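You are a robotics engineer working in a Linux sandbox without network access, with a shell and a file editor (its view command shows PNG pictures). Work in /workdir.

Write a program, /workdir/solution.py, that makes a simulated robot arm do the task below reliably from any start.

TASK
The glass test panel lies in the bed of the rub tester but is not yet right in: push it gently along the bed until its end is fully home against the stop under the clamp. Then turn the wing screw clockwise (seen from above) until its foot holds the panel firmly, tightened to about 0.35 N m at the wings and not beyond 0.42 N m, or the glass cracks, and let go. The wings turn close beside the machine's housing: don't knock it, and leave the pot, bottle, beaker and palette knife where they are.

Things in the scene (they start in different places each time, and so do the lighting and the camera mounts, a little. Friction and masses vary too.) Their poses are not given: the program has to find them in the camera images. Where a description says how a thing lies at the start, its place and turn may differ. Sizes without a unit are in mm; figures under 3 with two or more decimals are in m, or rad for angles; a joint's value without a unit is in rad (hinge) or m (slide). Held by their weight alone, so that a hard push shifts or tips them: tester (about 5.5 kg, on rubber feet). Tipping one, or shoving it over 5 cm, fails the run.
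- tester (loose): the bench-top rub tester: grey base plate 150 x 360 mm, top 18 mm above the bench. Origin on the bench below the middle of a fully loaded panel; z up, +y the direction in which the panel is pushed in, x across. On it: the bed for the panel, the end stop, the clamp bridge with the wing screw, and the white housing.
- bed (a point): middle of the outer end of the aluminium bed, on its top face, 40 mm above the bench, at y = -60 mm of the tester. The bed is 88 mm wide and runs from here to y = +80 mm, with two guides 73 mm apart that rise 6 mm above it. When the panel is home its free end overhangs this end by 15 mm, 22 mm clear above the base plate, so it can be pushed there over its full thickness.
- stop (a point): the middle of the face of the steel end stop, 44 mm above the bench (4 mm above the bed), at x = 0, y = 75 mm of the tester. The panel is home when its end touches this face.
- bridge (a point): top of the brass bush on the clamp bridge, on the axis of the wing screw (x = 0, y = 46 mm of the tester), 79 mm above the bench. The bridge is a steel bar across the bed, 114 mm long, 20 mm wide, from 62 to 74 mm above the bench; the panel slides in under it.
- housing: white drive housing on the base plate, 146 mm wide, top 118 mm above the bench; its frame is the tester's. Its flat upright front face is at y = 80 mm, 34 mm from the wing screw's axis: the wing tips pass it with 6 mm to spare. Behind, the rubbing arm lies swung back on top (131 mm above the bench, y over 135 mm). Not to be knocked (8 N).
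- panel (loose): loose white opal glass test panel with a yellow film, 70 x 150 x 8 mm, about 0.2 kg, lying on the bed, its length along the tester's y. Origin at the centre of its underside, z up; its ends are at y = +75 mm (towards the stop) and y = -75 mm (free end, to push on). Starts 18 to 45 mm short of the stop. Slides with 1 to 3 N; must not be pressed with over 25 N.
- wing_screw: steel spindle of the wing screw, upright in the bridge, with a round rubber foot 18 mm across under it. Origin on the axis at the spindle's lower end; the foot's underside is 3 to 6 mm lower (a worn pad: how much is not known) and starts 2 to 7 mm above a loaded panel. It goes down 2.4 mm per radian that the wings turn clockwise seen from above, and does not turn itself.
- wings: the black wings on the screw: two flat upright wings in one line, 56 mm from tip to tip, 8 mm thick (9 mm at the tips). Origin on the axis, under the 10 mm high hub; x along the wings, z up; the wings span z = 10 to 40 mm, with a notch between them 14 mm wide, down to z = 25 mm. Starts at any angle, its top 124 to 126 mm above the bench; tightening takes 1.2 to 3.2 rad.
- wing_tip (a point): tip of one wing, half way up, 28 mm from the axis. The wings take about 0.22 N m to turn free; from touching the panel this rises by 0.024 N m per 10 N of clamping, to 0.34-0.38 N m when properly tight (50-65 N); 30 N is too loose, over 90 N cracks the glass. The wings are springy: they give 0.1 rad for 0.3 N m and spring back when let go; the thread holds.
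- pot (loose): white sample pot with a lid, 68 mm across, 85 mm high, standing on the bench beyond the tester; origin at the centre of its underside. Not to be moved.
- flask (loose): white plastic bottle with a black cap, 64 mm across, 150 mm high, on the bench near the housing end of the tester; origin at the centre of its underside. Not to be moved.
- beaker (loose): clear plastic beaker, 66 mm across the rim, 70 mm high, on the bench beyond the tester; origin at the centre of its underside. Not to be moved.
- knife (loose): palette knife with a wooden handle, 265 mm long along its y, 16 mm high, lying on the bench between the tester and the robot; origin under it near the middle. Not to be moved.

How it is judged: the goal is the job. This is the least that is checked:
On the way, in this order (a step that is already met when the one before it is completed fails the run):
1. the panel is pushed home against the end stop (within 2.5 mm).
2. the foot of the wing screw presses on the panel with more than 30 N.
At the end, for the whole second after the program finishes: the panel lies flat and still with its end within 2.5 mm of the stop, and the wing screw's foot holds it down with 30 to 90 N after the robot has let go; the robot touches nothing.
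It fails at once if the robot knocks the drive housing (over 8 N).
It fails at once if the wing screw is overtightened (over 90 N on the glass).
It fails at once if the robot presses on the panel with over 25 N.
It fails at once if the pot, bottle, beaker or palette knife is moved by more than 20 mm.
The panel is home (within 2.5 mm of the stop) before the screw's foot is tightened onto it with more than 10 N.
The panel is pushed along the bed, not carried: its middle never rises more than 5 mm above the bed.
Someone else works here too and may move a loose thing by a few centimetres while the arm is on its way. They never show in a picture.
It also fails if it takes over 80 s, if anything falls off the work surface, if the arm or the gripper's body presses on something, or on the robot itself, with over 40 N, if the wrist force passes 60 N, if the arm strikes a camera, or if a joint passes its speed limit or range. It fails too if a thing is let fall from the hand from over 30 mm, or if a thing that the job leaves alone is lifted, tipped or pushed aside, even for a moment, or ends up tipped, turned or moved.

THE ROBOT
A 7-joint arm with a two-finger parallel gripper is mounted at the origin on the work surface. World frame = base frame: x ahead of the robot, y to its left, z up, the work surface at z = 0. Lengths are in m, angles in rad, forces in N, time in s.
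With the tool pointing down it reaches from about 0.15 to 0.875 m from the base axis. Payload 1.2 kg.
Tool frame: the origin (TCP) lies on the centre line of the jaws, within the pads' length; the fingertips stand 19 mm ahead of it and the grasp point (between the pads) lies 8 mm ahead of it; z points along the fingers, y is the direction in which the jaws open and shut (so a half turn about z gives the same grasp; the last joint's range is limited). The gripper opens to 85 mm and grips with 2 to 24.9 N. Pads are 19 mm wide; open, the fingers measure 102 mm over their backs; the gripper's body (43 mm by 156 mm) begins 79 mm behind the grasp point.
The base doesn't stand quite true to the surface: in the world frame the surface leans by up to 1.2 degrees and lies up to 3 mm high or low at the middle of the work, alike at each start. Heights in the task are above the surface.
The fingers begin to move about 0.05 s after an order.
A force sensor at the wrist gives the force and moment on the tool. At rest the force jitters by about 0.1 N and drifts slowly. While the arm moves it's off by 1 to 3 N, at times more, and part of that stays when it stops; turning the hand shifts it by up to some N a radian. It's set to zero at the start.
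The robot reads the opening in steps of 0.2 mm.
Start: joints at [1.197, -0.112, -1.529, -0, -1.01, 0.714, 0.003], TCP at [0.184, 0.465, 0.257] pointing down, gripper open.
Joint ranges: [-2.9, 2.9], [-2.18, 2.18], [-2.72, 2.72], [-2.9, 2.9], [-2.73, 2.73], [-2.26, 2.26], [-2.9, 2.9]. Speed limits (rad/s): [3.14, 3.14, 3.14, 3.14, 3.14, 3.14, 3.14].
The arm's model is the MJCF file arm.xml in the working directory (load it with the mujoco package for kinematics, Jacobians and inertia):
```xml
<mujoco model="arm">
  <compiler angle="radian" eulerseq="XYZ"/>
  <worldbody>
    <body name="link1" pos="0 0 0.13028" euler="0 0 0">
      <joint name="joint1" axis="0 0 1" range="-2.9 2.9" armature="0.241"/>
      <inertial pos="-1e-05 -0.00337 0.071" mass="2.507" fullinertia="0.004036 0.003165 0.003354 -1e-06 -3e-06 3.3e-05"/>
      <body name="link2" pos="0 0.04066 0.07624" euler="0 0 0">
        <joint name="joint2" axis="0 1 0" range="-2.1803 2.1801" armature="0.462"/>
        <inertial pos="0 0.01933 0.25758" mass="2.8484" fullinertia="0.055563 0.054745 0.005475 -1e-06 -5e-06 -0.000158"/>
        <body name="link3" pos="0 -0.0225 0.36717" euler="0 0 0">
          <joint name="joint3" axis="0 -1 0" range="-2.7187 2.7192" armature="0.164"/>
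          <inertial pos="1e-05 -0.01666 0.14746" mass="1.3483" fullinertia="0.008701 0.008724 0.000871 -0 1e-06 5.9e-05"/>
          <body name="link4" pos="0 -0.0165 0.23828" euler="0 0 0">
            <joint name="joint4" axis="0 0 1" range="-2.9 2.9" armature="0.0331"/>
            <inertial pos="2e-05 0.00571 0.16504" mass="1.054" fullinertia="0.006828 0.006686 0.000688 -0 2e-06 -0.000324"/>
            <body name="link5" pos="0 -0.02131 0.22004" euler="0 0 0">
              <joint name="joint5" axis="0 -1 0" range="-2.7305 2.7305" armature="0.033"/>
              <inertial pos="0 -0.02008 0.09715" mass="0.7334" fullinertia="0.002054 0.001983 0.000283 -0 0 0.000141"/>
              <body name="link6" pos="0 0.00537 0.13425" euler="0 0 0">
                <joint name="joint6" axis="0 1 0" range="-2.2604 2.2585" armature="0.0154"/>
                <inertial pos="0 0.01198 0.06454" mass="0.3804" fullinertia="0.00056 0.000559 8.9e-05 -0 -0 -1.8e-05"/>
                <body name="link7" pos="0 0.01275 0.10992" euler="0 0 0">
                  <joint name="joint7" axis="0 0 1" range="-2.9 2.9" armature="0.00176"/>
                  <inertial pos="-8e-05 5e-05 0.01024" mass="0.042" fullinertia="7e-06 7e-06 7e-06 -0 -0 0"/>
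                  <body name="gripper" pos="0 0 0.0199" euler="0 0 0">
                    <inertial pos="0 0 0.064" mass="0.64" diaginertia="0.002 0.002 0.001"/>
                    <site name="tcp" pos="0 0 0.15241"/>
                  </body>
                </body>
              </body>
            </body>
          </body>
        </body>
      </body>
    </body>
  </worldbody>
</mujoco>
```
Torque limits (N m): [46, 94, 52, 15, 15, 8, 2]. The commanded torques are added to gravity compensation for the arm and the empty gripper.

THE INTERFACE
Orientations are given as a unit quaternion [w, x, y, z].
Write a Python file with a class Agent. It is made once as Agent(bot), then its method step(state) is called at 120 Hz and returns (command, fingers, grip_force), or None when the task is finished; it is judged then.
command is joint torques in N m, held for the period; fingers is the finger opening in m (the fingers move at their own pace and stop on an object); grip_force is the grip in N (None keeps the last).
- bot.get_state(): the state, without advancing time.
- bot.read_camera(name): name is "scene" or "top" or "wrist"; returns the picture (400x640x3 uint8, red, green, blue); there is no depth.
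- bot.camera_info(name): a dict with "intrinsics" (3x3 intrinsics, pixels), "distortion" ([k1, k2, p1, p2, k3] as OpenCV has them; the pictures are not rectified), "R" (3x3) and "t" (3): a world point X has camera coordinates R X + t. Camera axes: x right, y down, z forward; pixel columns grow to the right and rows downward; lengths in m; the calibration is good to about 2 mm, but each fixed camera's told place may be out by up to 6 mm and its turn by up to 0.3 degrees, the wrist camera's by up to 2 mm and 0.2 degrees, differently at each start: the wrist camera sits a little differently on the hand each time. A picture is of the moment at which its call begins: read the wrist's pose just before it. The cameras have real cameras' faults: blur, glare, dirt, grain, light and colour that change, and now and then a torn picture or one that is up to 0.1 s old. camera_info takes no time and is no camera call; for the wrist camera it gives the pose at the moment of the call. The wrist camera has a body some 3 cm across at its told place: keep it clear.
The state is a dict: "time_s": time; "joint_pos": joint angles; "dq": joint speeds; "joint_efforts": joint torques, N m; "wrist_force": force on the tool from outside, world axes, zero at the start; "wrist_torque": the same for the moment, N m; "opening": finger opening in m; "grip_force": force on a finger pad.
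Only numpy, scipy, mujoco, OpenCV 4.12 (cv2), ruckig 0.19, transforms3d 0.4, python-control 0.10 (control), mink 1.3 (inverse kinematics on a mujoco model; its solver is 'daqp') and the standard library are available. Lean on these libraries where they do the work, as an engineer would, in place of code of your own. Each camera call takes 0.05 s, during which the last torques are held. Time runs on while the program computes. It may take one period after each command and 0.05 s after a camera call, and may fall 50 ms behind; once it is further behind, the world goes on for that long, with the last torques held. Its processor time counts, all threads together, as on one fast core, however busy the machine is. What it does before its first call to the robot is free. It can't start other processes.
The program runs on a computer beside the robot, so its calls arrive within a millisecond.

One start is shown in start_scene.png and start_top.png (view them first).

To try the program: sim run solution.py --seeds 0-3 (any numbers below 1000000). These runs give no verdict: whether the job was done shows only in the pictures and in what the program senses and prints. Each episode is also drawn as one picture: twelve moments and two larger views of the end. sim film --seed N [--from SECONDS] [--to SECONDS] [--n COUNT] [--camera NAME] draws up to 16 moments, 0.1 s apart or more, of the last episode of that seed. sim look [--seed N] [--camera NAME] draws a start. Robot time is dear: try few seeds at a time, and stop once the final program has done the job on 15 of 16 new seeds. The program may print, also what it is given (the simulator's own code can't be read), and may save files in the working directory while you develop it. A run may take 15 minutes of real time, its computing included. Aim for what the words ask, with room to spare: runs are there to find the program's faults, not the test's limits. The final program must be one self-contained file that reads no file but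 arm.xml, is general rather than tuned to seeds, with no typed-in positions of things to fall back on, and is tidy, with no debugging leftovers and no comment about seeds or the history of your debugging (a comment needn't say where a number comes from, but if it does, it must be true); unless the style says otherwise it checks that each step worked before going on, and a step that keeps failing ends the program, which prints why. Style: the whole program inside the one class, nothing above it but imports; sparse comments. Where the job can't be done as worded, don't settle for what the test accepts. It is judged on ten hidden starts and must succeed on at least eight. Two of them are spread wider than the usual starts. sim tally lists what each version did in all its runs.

View /workdir/start_scene.png

View /workdir/start_top.png

```bash
cd /workdir; ls -la; sim --help; nproc; cat arm.xml | head -5
```

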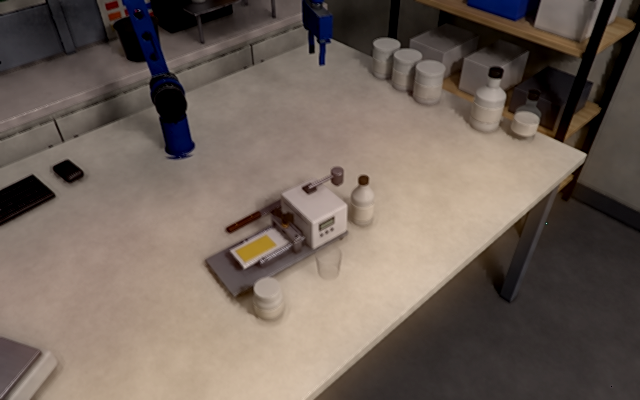

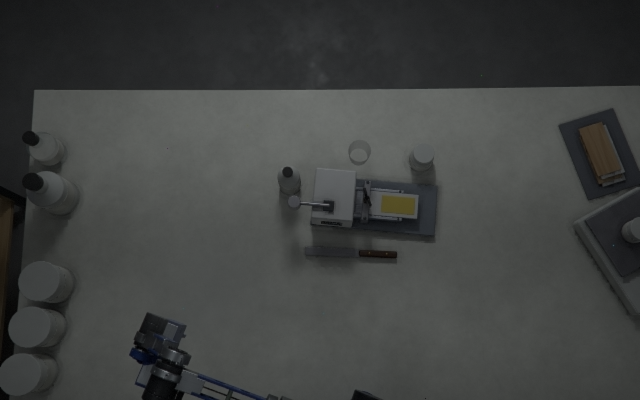

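```text
total 504
drwxr-xr-x  3 agent agent   4096 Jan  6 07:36 .
drwxr-xr-x 23 root  root    4096 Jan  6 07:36 ..
-rw-r--r--  1 agent agent   2393 Jan  1  1970 arm.xml
drwxr-xr-x  2 agent agent   4096 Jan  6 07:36 pics
-rw-r--r--  1 agent agent 273466 Jan  1  1970 start_scene.png
-rw-r--r--  1 agent agent 224596 Jan  1  1970 start_top.png
usage: sim [-h] {run,look,film,tally} ...

positional arguments:
  {run,look,film,tally}

options:
  -h, --help            show this help message and exit
4
<mujoco model="arm">
  <compiler angle="radian" eulerseq="XYZ"/>
  <worldbody>
    <body name="link1" pos="0 0 0.13028" euler="0 0 0">
      <joint name="joint1" axis="0 0 1" range="-2.9 2.9" armature="0.241"/>
```

```bash
cd /workdir; for c in run look film tally; do sim $c --help; done; ls pics
cat > probe.py <<'E'
import numpy as np, cv2
class Agent:
    def __init__(s,bot):
        s.bot=bot
        np.set_printoptions(precision=4,suppress=True)
        print(bot.get_state())
        for n in ['scene','top','wrist']:
            i=bot.camera_info(n); print(n,i); print('pos',-np.array(i['R']).T@i['t'])
            cv2.imwrite(f'pics/p_{n}.png',bot.read_camera(n)[...,::-1])
    def step(s,st): return None
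E
sim run probe.py --seeds 0
```

```text
usage: sim run [-h] [--seeds SEEDS] [--film] program

positional arguments:
  program

options:
  -h, --help     show this help message and exit
  --seeds SEEDS
  --film
usage: sim look [-h] [--seed SEED] [--camera CAMERA]

options:
  -h, --help       show this help message and exit
  --seed SEED
  --camera CAMERA
usage: sim film [-h] [--seed SEED] [--from START] [--to STOP] [--n N]
                [--camera CAMERA]

options:
  -h, --help       show this help message and exit
  --seed SEED
  --from START
  --to STOP
  --n N
  --camera CAMERA
usage: sim tally [-h] [program]

positional arguments:
  program

options:
  -h, --help  show this help message and exit
seed 0: ran (1.45 s)
  peaks (forces smoothed over 0.04 s; joint_speed as a share of its limit): {'wrist_N': 0.81, 'joint_speed': 0.05}
  printed:
    {'time_s': 0.0, 'joint_pos': array([ 1.1994, -0.1079, -1.5337,  0.003 , -1.0156,  0.7139,  0.0034]), 'dq': array([-0.0027, -0.0011, -0.0023, -0.0001,  0.0013,  0.0042,  0.0004]), 'joint_efforts': array([ -0.3461, -12.945 ,  15.2975,  -0.3874,   1.2494,   0.0472,
             0.057 ]), 'wrist_force': array([0., 0., 0.]), 'wrist_torque': array([-0.0019, -0.0012, -0.0028]), 'grip_force': 0.0, 'opening': 0.08468}
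    scene {'intrinsics': array([[513.8889,   0.    , 319.5   ],
           [  0.    , 513.8889, 199.5   ],
           [  0.    ,   0.    ,   1.    ]]), 'distortion': array([0., 0., 0., 0., 0.]), 'R': array([[ 0.6608,  0.7506,  0.    ],
           [ 0.4861, -0.4279, -0.762 ],
           [-0.5719,  0.5035, -0.6476]]), 't': array([-0.4383, -0.1687,  1.7466])}
    pos [ 1.3706 -0.6227  1.0025]
    top {'intrinsics': array([[707.3,   0. , 329. ],
           [  0. , 707.3, 208.4],
           [  0. ,   0. ,   1. ]]), 'distortion': array([0.0956, 0.    , 0.    , 0.    , 0.    ]), 'R': array([[-0.0186, -0.9998, -0.0111],
           [-0.9824,  0.0203, -0.1857],
           [ 0.1858,  0.0075, -0.9826]]), 't': array([0.082 , 0.5835, 1.9297])}
    pos [0.2161 0.0558 2.0052]
    wrist {'intrinsics': array([[360.3333,   0.    , 320.3333],
           [  0.    , 360.1667, 199.8333],
           [  0.    ,   0.    ,   1.    ]]), 'distortion': array([-0.028 ,  0.0185,  0.    ,  0.    ,  0.    ]), 'R': array([[ 0.9312, -0.3645, -0.0032],
           [-0.3483, -0.8924,  0.2869],
           [-0.1074, -0.2661, -0.958 ]]), 't': array([-0.0124,  0.4384,  0.5326])}
    pos [0.2215 0.5284 0.3844]
1 run
```

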